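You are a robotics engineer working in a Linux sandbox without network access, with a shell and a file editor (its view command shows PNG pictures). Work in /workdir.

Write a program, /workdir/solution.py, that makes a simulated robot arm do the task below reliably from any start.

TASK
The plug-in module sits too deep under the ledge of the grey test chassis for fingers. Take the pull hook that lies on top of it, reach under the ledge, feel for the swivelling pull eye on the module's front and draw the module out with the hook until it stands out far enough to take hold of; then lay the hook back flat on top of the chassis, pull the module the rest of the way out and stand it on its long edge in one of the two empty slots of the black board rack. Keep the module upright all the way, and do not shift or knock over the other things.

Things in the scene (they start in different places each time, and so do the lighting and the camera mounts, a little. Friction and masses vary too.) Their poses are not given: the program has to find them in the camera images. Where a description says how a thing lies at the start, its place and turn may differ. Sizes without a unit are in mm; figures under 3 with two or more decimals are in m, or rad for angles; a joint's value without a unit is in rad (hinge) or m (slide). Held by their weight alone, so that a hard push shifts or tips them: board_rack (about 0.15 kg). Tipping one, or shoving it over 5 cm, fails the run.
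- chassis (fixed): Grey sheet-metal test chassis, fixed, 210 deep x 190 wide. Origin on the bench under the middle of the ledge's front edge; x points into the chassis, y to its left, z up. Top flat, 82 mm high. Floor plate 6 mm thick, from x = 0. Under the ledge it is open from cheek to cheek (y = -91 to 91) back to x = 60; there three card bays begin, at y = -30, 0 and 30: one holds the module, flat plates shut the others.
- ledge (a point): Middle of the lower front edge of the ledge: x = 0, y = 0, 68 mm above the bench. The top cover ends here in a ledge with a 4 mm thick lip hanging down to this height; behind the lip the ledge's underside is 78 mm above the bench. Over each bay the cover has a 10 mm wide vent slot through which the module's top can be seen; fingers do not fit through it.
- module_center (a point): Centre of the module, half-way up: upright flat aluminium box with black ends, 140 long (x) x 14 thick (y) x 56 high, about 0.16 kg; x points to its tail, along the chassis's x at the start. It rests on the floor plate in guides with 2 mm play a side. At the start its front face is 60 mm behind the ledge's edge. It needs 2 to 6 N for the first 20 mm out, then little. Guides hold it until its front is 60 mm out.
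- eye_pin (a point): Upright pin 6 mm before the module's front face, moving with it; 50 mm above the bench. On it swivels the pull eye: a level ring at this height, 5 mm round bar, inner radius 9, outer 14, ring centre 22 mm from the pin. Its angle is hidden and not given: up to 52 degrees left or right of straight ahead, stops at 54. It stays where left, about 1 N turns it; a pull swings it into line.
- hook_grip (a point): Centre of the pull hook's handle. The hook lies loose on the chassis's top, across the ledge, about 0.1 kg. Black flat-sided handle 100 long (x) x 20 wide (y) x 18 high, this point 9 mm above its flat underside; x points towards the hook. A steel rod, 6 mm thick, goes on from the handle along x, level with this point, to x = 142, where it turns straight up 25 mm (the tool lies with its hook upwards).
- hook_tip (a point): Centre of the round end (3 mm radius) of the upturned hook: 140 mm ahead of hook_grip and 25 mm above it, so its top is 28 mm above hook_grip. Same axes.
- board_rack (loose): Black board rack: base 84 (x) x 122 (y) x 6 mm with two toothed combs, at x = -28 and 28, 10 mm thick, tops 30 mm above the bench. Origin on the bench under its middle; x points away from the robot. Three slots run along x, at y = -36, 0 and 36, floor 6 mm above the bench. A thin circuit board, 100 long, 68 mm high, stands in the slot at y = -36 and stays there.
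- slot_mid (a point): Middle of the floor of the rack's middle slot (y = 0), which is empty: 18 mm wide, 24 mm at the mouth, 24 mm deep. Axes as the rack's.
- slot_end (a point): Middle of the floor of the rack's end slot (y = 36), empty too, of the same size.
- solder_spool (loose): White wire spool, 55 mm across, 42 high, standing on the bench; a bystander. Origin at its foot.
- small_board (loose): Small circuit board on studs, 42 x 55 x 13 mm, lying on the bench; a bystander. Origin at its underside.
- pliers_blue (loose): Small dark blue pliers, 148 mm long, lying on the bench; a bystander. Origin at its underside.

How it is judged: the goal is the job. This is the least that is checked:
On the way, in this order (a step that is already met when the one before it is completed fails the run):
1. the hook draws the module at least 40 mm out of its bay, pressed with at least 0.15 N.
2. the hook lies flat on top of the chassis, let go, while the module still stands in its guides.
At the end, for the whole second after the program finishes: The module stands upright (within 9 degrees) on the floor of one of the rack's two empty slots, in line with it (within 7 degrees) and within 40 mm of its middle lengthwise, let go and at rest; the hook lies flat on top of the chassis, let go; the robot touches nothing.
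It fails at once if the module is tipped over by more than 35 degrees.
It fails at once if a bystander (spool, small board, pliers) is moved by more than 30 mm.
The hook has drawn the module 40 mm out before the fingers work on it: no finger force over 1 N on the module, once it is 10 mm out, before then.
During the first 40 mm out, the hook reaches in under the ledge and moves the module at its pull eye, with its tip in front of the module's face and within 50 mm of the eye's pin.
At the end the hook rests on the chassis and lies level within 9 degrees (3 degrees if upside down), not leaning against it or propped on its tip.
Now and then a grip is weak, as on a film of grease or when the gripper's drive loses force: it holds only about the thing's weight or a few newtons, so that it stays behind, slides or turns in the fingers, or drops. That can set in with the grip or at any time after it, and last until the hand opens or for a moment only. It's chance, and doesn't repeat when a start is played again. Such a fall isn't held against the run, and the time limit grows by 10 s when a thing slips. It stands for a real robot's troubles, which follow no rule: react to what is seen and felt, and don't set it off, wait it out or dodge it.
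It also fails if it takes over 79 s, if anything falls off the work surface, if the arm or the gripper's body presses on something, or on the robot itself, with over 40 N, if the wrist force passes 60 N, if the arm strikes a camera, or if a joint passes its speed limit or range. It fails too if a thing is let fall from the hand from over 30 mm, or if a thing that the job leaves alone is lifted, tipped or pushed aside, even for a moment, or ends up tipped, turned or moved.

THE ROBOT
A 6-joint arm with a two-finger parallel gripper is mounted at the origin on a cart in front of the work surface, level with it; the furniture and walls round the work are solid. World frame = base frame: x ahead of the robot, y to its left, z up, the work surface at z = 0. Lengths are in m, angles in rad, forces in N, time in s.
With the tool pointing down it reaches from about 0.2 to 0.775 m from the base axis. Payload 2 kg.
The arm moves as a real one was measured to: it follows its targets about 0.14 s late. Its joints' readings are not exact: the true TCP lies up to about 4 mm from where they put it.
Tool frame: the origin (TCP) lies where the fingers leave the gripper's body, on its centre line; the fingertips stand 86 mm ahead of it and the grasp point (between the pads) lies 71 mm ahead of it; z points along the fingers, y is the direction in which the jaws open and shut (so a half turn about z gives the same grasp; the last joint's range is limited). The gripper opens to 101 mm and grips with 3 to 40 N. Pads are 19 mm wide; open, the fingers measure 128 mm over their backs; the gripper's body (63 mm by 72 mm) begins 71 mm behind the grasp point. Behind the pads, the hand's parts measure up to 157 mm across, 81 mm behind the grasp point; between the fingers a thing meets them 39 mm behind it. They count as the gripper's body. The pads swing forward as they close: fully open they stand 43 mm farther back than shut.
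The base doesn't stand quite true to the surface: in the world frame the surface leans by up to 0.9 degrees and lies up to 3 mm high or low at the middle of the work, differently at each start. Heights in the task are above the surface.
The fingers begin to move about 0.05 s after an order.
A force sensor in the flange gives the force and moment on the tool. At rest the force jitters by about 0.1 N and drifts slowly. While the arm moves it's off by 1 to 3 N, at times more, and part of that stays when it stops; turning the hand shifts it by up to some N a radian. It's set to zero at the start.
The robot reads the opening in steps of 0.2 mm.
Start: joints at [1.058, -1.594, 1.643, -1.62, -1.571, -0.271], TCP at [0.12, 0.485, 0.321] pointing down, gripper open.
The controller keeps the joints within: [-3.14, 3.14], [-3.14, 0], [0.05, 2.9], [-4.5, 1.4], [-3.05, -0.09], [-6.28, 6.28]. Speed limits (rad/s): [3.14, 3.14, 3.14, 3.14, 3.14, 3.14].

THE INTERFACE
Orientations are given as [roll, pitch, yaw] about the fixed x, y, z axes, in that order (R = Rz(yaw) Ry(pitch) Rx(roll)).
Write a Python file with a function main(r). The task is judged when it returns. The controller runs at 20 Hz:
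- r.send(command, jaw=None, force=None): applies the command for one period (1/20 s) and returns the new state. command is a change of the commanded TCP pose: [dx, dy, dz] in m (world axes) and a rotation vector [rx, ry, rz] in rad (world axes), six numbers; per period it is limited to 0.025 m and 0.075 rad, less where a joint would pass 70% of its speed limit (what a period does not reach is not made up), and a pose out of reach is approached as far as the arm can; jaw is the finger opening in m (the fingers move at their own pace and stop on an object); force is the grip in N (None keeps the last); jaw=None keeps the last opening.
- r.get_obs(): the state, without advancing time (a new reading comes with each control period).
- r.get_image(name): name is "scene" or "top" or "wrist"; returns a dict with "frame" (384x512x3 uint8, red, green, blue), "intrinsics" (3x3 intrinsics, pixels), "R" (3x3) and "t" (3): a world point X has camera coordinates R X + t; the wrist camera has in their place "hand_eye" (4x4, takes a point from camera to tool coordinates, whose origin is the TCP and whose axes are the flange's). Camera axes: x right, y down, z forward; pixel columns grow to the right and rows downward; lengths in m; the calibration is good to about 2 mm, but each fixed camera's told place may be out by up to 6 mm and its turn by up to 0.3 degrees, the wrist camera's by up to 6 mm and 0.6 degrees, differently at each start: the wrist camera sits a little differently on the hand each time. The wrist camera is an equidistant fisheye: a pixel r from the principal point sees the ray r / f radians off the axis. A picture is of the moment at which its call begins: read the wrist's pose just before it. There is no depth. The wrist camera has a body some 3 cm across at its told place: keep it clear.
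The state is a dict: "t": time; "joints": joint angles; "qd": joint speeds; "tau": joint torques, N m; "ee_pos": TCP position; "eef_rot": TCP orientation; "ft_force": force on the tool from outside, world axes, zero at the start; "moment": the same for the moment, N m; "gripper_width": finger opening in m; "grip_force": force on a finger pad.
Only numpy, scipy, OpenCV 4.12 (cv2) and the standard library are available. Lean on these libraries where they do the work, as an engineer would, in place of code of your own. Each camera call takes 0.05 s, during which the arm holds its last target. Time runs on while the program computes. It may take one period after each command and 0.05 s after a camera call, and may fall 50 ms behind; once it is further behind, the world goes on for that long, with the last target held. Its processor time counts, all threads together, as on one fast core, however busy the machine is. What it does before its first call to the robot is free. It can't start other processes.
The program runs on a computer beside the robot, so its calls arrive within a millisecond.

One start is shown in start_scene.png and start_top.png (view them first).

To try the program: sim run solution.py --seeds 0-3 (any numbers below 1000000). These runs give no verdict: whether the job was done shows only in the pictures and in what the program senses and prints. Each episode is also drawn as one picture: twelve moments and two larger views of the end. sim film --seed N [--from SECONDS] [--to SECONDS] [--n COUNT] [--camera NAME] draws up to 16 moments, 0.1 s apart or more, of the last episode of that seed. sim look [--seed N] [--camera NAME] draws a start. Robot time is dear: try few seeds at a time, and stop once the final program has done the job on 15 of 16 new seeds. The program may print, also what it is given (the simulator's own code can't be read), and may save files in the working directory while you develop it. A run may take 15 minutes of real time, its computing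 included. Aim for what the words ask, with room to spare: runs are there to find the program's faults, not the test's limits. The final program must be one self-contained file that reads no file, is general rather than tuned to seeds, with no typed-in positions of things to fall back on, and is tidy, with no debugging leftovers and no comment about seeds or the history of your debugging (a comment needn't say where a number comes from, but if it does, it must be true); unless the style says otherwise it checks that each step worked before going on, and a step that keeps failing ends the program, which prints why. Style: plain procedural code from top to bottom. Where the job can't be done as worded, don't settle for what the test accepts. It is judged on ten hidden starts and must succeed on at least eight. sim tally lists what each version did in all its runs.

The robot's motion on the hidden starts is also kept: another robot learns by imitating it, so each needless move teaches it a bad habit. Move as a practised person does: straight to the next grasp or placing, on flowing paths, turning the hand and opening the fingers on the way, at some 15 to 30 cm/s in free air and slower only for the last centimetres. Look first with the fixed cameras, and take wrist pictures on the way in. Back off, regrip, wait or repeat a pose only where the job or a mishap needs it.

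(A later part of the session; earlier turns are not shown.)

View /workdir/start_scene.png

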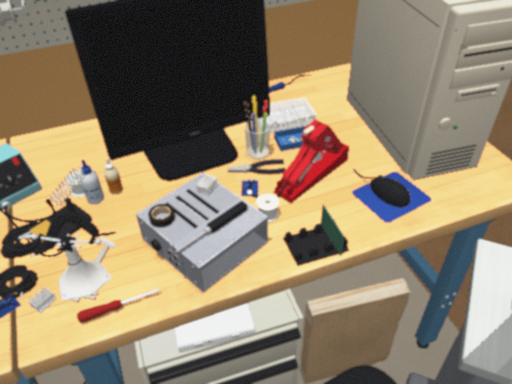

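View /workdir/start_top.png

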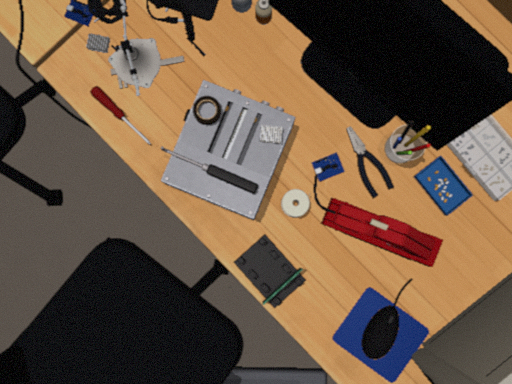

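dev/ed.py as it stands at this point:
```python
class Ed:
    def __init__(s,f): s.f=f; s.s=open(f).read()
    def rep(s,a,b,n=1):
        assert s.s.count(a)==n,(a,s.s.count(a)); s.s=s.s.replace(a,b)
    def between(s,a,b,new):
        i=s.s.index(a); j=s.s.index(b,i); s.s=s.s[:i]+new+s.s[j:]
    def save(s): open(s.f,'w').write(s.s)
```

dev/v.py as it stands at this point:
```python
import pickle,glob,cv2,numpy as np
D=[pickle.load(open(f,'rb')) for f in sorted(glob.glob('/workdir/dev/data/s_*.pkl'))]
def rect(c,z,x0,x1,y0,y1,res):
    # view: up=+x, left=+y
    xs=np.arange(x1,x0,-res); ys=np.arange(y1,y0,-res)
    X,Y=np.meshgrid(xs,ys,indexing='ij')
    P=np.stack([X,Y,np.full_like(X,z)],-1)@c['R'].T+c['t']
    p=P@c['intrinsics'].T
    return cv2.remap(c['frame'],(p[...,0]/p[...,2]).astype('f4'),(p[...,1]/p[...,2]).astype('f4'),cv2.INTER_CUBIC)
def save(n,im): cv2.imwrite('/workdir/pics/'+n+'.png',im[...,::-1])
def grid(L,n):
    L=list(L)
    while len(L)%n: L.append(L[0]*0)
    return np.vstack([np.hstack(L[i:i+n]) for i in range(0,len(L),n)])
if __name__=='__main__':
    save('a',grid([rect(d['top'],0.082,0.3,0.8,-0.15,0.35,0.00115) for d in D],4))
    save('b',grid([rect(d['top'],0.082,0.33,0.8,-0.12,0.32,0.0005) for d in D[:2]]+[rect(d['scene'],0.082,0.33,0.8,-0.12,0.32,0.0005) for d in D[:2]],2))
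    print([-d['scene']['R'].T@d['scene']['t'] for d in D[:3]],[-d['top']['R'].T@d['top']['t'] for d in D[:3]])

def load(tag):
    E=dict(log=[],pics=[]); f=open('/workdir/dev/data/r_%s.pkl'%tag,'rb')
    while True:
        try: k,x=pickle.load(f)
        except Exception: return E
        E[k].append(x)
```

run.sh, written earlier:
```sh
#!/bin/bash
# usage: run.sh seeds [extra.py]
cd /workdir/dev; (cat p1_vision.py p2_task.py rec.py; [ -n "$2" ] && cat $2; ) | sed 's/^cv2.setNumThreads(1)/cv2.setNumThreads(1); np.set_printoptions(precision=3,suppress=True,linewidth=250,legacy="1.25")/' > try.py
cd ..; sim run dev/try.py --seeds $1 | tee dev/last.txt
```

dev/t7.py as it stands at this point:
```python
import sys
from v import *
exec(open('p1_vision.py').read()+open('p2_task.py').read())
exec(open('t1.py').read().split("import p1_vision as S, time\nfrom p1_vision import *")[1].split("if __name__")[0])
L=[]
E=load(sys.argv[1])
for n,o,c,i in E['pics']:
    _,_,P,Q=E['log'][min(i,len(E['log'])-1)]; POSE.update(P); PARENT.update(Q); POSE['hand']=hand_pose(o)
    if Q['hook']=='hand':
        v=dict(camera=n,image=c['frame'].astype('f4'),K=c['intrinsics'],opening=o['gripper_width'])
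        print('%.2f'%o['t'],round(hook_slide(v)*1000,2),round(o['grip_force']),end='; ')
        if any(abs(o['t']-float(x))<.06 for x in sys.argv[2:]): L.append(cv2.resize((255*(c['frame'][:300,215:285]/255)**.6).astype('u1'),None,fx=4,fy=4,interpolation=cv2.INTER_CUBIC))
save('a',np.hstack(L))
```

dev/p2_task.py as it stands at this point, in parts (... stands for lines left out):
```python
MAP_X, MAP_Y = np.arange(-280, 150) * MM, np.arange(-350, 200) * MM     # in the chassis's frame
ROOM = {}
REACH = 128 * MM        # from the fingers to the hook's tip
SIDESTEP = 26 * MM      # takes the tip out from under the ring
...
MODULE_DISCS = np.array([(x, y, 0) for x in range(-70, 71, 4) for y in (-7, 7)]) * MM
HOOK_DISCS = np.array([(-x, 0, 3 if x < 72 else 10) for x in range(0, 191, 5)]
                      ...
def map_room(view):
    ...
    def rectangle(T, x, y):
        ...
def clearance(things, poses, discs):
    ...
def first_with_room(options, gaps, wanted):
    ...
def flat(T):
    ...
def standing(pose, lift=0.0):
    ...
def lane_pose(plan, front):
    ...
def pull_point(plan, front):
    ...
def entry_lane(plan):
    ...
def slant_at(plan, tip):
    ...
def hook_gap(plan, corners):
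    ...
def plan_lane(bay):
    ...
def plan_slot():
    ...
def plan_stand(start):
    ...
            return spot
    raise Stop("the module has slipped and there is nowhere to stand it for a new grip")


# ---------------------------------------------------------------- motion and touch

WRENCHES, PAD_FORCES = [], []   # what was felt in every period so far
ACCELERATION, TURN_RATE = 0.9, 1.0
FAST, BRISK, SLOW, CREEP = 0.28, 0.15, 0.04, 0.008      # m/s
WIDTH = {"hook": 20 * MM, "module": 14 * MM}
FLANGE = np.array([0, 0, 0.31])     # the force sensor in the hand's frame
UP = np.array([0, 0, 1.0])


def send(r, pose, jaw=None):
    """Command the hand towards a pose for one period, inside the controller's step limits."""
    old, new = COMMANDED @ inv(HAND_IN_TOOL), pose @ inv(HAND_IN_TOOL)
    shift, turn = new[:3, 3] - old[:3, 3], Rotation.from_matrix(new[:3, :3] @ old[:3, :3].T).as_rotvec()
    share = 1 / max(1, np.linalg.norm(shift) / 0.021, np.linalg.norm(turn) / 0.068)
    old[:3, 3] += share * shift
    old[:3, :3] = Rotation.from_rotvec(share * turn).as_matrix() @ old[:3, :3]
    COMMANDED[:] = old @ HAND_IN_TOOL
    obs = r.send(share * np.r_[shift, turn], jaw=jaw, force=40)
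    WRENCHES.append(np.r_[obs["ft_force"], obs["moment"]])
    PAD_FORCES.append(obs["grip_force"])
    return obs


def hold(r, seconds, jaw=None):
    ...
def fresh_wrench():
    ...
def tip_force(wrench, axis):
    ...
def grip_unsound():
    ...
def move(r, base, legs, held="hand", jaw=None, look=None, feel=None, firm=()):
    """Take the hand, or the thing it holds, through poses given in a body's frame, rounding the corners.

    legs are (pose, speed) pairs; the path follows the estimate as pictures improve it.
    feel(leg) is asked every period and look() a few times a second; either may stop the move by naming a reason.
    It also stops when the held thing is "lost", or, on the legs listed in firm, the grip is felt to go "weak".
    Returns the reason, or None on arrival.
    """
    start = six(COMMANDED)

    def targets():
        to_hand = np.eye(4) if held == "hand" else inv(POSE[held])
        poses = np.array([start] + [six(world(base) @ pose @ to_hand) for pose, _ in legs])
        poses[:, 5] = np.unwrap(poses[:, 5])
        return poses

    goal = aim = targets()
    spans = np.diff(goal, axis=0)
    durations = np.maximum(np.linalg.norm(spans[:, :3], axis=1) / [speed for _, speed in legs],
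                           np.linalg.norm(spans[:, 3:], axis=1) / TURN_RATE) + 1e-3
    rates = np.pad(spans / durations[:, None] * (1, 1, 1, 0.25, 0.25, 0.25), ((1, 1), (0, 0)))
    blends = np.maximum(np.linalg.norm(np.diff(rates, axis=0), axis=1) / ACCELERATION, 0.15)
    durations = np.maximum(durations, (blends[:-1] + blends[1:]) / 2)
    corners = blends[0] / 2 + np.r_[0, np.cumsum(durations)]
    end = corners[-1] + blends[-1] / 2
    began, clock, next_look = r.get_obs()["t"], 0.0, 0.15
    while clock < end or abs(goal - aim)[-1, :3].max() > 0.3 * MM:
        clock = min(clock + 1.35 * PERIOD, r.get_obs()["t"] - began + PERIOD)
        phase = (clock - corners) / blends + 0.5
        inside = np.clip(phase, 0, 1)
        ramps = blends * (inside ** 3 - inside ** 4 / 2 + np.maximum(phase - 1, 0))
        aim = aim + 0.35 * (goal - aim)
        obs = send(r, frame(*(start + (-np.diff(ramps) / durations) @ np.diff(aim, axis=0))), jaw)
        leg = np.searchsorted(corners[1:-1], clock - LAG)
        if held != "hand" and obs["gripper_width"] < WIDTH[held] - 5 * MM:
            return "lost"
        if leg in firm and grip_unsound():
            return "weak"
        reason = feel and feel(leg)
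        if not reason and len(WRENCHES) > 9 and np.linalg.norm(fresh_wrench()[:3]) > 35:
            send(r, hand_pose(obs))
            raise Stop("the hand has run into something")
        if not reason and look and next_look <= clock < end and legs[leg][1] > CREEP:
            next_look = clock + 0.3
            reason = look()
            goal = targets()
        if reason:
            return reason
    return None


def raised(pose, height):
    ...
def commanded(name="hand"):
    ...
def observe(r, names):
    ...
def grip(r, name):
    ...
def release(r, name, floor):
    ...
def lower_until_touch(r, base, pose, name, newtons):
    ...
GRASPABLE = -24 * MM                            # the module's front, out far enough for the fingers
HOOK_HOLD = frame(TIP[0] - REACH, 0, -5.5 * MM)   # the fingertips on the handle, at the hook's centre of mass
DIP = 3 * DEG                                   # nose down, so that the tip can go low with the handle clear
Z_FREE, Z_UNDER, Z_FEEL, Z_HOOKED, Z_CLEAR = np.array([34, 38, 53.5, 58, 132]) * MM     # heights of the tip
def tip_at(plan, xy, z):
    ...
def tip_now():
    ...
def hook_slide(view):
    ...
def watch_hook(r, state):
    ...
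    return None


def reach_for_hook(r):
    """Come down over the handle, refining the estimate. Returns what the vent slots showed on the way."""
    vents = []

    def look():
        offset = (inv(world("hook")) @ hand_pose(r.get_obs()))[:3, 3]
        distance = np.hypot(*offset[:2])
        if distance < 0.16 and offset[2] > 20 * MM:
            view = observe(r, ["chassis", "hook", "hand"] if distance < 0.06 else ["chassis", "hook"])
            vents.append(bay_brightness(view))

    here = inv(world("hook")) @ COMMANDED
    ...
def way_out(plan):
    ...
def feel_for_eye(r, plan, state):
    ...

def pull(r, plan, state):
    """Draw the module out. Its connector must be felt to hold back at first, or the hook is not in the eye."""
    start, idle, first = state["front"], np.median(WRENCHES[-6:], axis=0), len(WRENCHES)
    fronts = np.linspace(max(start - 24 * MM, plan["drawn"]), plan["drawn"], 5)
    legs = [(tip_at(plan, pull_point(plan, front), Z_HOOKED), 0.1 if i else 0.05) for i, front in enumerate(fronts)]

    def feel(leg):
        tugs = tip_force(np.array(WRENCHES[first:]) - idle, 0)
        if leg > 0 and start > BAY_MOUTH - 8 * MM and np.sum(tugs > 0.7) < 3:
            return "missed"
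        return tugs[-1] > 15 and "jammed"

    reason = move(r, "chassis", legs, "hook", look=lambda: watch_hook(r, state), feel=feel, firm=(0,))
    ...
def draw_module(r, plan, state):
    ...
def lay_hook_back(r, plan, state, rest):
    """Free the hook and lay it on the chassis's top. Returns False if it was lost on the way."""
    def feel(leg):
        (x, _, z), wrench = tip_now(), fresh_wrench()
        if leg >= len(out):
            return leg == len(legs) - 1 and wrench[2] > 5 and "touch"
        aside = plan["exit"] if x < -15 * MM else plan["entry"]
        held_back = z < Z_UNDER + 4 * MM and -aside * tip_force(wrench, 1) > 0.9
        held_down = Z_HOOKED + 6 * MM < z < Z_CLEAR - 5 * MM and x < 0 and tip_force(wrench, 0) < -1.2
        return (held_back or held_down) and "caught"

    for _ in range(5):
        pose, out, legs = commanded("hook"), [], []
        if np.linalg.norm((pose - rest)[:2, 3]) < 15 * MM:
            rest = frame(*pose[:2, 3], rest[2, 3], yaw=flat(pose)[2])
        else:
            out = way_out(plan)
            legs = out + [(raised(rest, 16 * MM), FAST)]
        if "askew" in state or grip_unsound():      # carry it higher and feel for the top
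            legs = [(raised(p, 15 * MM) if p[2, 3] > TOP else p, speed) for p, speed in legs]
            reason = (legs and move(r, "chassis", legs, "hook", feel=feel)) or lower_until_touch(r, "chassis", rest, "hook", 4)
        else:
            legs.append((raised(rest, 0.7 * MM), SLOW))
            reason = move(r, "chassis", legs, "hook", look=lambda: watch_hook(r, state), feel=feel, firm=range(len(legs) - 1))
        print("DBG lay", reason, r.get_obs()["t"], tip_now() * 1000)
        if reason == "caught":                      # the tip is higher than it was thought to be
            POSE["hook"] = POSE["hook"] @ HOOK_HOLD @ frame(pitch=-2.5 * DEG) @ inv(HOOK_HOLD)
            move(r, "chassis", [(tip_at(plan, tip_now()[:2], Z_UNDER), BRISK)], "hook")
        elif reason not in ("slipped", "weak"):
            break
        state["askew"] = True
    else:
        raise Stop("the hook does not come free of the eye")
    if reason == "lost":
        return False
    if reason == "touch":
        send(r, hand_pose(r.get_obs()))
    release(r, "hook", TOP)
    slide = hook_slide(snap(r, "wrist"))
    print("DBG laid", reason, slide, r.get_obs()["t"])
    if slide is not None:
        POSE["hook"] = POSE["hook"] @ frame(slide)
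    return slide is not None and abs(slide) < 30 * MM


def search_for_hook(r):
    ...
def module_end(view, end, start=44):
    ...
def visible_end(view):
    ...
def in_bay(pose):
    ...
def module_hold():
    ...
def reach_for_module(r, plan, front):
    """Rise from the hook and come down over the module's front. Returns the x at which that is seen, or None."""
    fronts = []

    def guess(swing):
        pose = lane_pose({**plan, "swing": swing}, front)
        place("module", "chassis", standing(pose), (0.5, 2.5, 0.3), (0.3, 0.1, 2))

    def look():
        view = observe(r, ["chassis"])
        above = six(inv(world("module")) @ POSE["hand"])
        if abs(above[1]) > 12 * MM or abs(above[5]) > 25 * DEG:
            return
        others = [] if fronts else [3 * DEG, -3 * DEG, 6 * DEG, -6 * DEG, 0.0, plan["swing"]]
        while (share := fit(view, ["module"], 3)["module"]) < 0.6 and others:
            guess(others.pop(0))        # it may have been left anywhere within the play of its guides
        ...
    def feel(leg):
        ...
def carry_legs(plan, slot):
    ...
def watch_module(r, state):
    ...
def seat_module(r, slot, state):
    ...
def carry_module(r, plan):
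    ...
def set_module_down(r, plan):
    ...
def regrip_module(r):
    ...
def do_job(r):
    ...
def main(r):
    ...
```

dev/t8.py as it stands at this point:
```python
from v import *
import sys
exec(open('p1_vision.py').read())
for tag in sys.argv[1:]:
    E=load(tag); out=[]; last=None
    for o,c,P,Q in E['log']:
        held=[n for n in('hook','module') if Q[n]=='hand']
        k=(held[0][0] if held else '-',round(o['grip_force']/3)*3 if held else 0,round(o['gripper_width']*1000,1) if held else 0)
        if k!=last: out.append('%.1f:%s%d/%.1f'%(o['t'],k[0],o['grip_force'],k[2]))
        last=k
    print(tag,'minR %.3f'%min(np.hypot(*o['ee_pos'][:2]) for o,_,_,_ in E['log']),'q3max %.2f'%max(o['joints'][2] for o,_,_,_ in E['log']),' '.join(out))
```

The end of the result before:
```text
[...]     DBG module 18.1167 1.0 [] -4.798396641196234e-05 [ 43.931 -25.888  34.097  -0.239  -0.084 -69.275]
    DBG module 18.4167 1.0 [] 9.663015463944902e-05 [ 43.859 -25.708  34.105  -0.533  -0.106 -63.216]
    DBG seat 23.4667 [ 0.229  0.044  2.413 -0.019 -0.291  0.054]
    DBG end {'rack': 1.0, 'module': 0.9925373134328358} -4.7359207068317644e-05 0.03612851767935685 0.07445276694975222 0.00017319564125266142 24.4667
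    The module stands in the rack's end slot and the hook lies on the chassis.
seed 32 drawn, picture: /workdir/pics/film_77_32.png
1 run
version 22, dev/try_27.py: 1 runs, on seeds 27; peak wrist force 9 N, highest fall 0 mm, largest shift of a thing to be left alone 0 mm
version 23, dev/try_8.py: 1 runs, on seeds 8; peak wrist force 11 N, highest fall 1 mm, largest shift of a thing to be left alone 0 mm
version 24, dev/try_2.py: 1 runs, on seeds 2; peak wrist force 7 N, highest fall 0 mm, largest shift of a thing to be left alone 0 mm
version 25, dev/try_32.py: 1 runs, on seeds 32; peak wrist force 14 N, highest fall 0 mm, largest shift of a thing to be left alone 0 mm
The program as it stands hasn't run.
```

```bash
cd /workdir/dev && python3 - <<'E'
from ed import Ed
e=Ed('p2_task.py')
e.between('    def look():\n        view = observe(r, ["chassis"])\n        above','    def feel(leg):\n        return leg > 1','''    def try_swing(view, swing):
        guess(swing)
        return fit(view, ["module"], 3)["module"]

    def look():
        view = observe(r, ["chassis"])
        above = six(inv(world("module")) @ POSE["hand"])
        if abs(above[1]) > 12 * MM or abs(above[5]) > 25 * DEG:
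            return
        share = fit(view, ["module"], 3)["module"]
        if share < 0.75 and not fronts:     # it may have been left anywhere within the play of its guides
            share = try_swing(view, max(np.array([0, -3, 3, -6, 6]) * DEG, key=lambda swing: try_swing(view, swing)))
        shift = module_end(view, -1, (POSE["module"][0, 3] + 12 * MM) / MM)
        print("DBG module", r.get_obs()["t"], share, shift, six(POSE["module"]) * 1000)
        if shift is not None and share > 0.45:
            fronts.append(POSE["module"][0, 3] + shift - 70 * MM)

''')
e.save()
E
cat > sp.py <<'E'
from v import *
import sys
exec(open('p1_vision.py').read())
im=np.full((330*len(sys.argv[1:]),1800,3),255,'u1')
for k,tag in enumerate(sys.argv[1:]):
    E=load(tag); t=np.array([o['t'] for o,*_ in E['log']]); H=[hand_pose(o) for o,*_ in E['log']]
    p=np.array([h[:3,3] for h in H]); yaw=np.unwrap([six(h)[5] for h in H]); w=np.array([o['gripper_width'] for o,*_ in E['log']])
    v=np.linalg.norm(np.diff(p,axis=0),axis=1)/np.diff(t); om=abs(np.diff(yaw))/np.diff(t); y0=330*k+320
    for s in range(0,28): cv2.line(im,(s*65,y0),(s*65,y0-300),(220,220,220)); cv2.putText(im,str(s),(s*65,y0+9),0,.35,(0,0,0))
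    for s in (0,100,200,300): cv2.line(im,(0,y0-s),(1800,y0-s),(200,200,200))
    for x,c in ((v*1000,(255,0,0)),(om*200,(0,0,255)),(w[1:]*1000,(0,160,0)),(p[1:,2]*1000,(120,120,120))):
        cv2.polylines(im,[np.c_[t[1:]*65,y0-x].astype('i4')],False,c,1,cv2.LINE_AA)
save('a',im)
E
python3 sp.py 4672 24768 41210
```

View /workdir/pics/a.png

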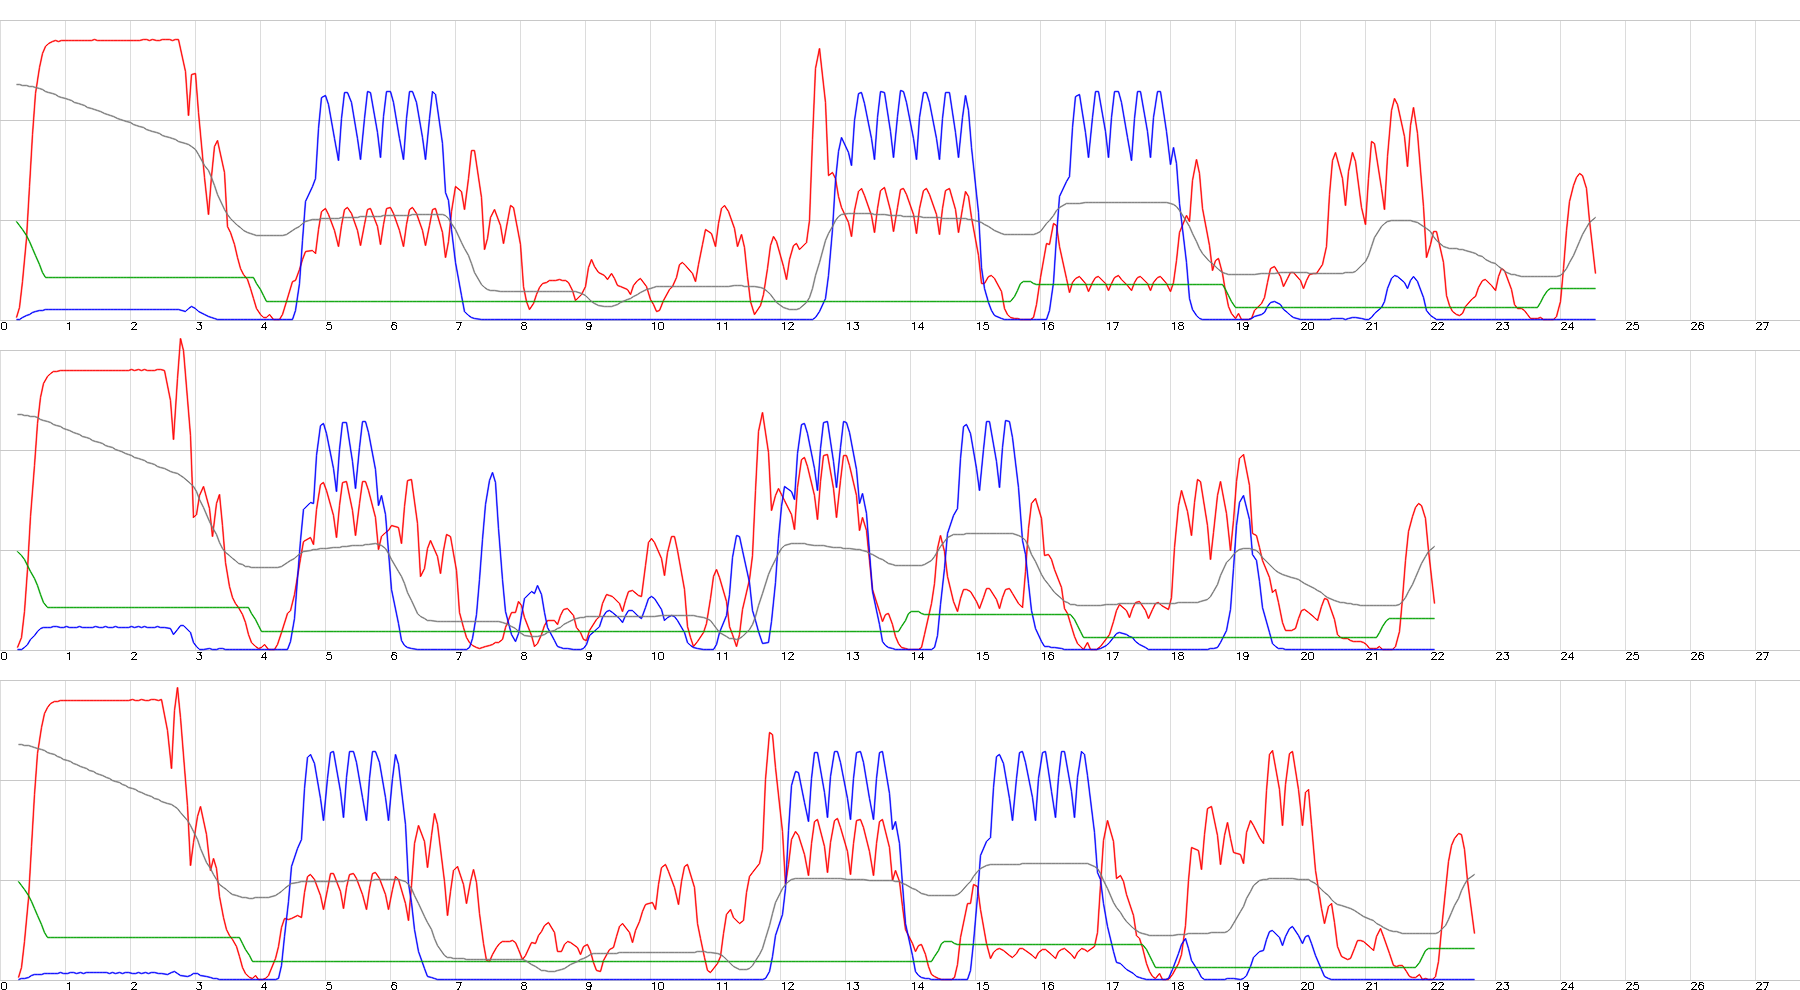

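```bash
cd /workdir/dev && python3 - <<'E'
from ed import Ed
e=Ed('p2_task.py')
e.between('    began, clock, next_look','        phase = ','''    look_gaps = np.where(np.linalg.norm(spans[:, 3:], axis=1) / durations > 0.8, 0.6, 0.28)
    began, clock, looked, leg = r.get_obs()["t"], 0.0, -0.15, 0
    while clock < end or abs(goal - aim)[-1, :3].max() > 0.3 * MM:
        # A picture holds the target for a period, so the step before it goes half a period further.
        looking = look and looked + look_gaps[leg] <= clock + PERIOD < end and legs[leg][1] > CREEP
        clock = min(clock + 1.5 * PERIOD, r.get_obs()["t"] - began + PERIOD * (1.5 if looking else 1))
''')
e.rep('''        if not reason and look and next_look <= clock < end and legs[leg][1] > CREEP:
            next_look = clock + 0.3
            reason = look()
''','''        if not reason and looking:
            looked, reason = clock, look()
''')
e.rep('np.linalg.norm(shift) / 0.021, np.linalg.norm(turn) / 0.068','np.linalg.norm(shift) / 0.024, np.linalg.norm(turn) / 0.074')
e.rep('TURN_RATE = 0.9, 1.0','TURN_RATE = 0.9, 1.15')
e.save()
E
sed -n '/^def move/,/^def raised/p' p2_task.py; ./run.sh 13,14,17,21 | grep -v "DBG carry\|DBG slide" | cut -c1-200;  python3 sp.py $(grep REC last.txt | awk '{print $2}')
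```

View /workdir/pics/a.png

```text
def move(r, base, legs, held="hand", jaw=None, look=None, feel=None, firm=()):
    """Take the hand, or the thing it holds, through poses given in a body's frame, rounding the corners.

    legs are (pose, speed) pairs; the path follows the estimate as pictures improve it.
    feel(leg) is asked every period and look() a few times a second; either may stop the move by naming a reason.
    It also stops when the held thing is "lost", or, on the legs listed in firm, the grip is felt to go "weak".
    Returns the reason, or None on arrival.
    """
    start = six(COMMANDED)

    def targets():
        to_hand = np.eye(4) if held == "hand" else inv(POSE[held])
        poses = np.array([start] + [six(world(base) @ pose @ to_hand) for pose, _ in legs])
        poses[:, 5] = np.unwrap(poses[:, 5])
        return poses

    goal = aim = targets()
    spans = np.diff(goal, axis=0)
    durations = np.maximum(np.linalg.norm(spans[:, :3], axis=1) / [speed for _, speed in legs],
                           np.linalg.norm(spans[:, 3:], axis=1) / TURN_RATE) + 1e-3
    rates = np.pad(spans / durations[:, None] * (1, 1, 1, 0.25, 0.25, 0.25), ((1, 1), (0, 0)))
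    blends = np.maximum(np.linalg.norm(np.diff(rates, axis=0), axis=1) / ACCELERATION, 0.15)
    durations = np.maximum(durations, (blends[:-1] + blends[1:]) / 2)
    corners = blends[0] / 2 + np.r_[0, np.cumsum(durations)]
    end = corners[-1] + blends[-1] / 2
    look_gaps = np.where(np.linalg.norm(spans[:, 3:], axis=1) / durations > 0.8, 0.6, 0.28)
    began, clock, looked, leg = r.get_obs()["t"], 0.0, -0.15, 0
    while clock < end or abs(goal - aim)[-1, :3].max() > 0.3 * MM:
        # A picture holds the target for a period, so the step before it goes half a period further.
        looking = look and looked + look_gaps[leg] <= clock + PERIOD < end and legs[leg][1] > CREEP
        clock = min(clock + 1.5 * PERIOD, r.get_obs()["t"] - began + PERIOD * (1.5 if looking else 1))
        phase = (clock - corners) / blends + 0.5
        inside = np.clip(phase, 0, 1)
        ramps = blends * (inside ** 3 - inside ** 4 / 2 + np.maximum(phase - 1, 0))
        aim = aim + 0.35 * (goal - aim)
        obs = send(r, frame(*(start + (-np.diff(ramps) / durations) @ np.diff(aim, axis=0))), jaw)
        leg = np.searchsorted(corners[1:-1], clock - LAG)
        if held != "hand" and obs["gripper_width"] < WIDTH[held] - 5 * MM:
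            return "lost"
        if leg in firm and grip_unsound():
            return "weak"
        reason = feel and feel(leg)
        if not reason and len(WRENCHES) > 9 and np.linalg.norm(fresh_wrench()[:3]) > 35:
            send(r, hand_pose(obs))
            raise Stop("the hand has run into something")
        if not reason and looking:
            looked, reason = clock, look()
            goal = targets()
        if reason:
            return reason
    return None


def raised(pose, height):
seed 13: ran (24.62 s, 0.17 s of it while the program computed)
  peaks (forces smoothed over 0.04 s; joint_speed as a share of its limit): {'wrist_N': 9.8, 'joint_speed': 0.45}
  printed:
    REC 50479
    DBG plan {'bay': 0.0, 'swing': 0.0, 'drawn': -0.044, 'pivot': 0, 'slant': 0.0, 'entry': 1, 'exit': 1} 0.09950000792741776 0.04700000000000001
    DBG touch 8.5667 [-0.013 -0.001] [-0.014 -0.017]
    DBG pull None 11.6667 1.7378899900012255
    DBG lay None 15.0167 [  7.944  93.882 116.701]
    DBG laid None 4.176193079837987e-05 15.4167
    DBG module 17.2667 0.9696969696969697 0.0002146213513784545 [ 26.037   3.867  33.984  -1.758  -0.068 -38.805]
    DBG module 17.6167 1.0 0.00016483214094250087 [ 26.067   3.427  33.96   -2.041  -0.111 -46.566]
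    DBG module 17.9667 1.0 0.0001707722574861279 [ 25.99    3.285  33.97   -2.288  -0.122 -49.519]
    DBG seat 22.2667 [-0.031 -0.01   1.17  -0.009  0.116 -0.045]
    DBG end {'rack': 1.0, 'module': 0.9925373134328358} -0.00014647634786658925 0.03597448070724654 0.12918891071985936 -3.9668360071601686e-05 23.2667
    The module stands in the rack's end slot and the hook lies on the chassis.
seed 14: ran (24.46 s, 0.21 s of it while the program computed)
  peaks (forces smoothed over 0.04 s; joint_speed as a share of its limit): {'wrist_N': 9.38, 'joint_speed': 0.42}
  printed:
    REC 49452
    DBG plan {'bay': -0.03, 'swing': 0.0, 'drawn': -0.044, 'pivot': 0, 'slant': 0.0, 'entry': 1, 'exit': 1} 0.08950000256299973 0.037000000000000005
    DBG touch 8.6583 [-0.013 -0.005] [-0.013 -0.021]
    DBG pull None 11.8083 1.784650262426016
    DBG lay None 14.9583 [ 39.649 107.568 116.633]
    DBG laid None 0.00019404719770451352 15.3583
    DBG module 17.2083 0.9375 0.00022891624057675843 [ 26.193 -27.142  33.964  -0.376  -0.019 -56.355]
    DBG module 17.5583 0.8333333333333334 0.0001980161962979281 [ 26.192 -27.368  33.943  -0.374  -0.054 -58.279]
    DBG seat 22.1083 [-0.063 -0.033 -0.899 -0.077  0.21  -0.017]
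    DBG end {'rack': 0.9487179487179487, 'module': 0.9850746268656716} -5.522937019721008e-05 0.035872361620178206 0.08884274374184464 -4.2201579396945025e-05 23.1083
    The module stands in the rack's end slot and the hook lies on the chassis.
seed 17: ran (23.67 s, 0.12 s of it while the program computed)
  peaks (forces smoothed over 0.04 s; joint_speed as a share of its limit): {'wrist_N': 8.14, 'joint_speed': 0.47}
  printed:
    REC 46414
    DBG plan {'bay': 0.03, 'swing': 0.0, 'drawn': -0.044, 'pivot': 0, 'slant': 0.0, 'entry': 1, 'exit': 1} 0.07250000536441803 0.017
    DBG touch 7.975 [-0.013  0.004] [-0.019 -0.011]
    DBG pull None 10.975 1.762609549904429
    DBG lay None 14.075 [ 40.797  95.623 116.65 ]
    DBG laid None 0.00030469820797895155 14.475
    DBG module 16.325 0.9375 0.0002563538924106439 [ 26.171  32.127  33.964  -0.286  -0.02  -40.132]
    DBG module 16.675 0.9782608695652174 0.00023231857414216962 [ 26.164  31.432  33.941   1.348   0.009 -57.518]
    DBG seat 21.325 [-0.076 -0.043  1.058 -0.117  0.382  0.122]
    DBG end {'rack': 1.0, 'module': 1.0} 0.0002056287469383647 0.03589258416180488 -0.35951462794245614 8.428053876240683e-05 22.325
    The module stands in the rack's end slot and the hook lies on the chassis.
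seed 21: ran (23.78 s, 0.23 s of it while the program computed)
  peaks (forces smoothed over 0.04 s; joint_speed as a share of its limit): {'wrist_N': 8.35, 'joint_speed': 0.47}
  printed:
    REC 6755
    DBG plan {'bay': 0.03, 'swing': 0.0, 'drawn': -0.044, 'pivot': 0, 'slant': 0.0, 'entry': 1, 'exit': 1} 0.05450000241398811 0.017
    DBG touch 7.8833 [-0.012  0.019] [-0.021  0.006]
    DBG pull None 10.8333 1.9208586009396673
    DBG lay None 14.0333 [ 42.849 102.563 116.66 ]
    DBG laid None -0.00034216237307386875 14.4333
    DBG module 16.2833 0.96875 0.0002239806521657144 [26.05  28.845 33.985  0.163 -0.013 16.927]
    DBG module 16.6333 1.0 0.00018027546161490448 [26.038 29.279 33.984 -0.401 -0.003 29.577]
    DBG module 16.9833 1.0 2.1155390142851615e-05 [26.009 29.243 33.987  0.671 -0.033 28.479]
    DBG seat 21.4333 [-0.132 -0.041 -0.97  -0.121  0.418  0.034]
    DBG end {'rack': 1.0, 'module': 0.9925373134328358} 2.649226399777105e-05 0.035760871542143274 -0.15079109291486303 -7.04276207841943e-05 22.4333
    The module stands in the rack's end slot and the hook lies on the chassis.
seed 13 drawn, picture: /workdir/pics/film_82_13.png
seed 14 drawn, picture: /workdir/pics/film_82_14.png
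seed 17 drawn, picture: /workdir/pics/film_82_17.png
seed 21 drawn, picture: /workdir/pics/film_82_21.png
4 run
```

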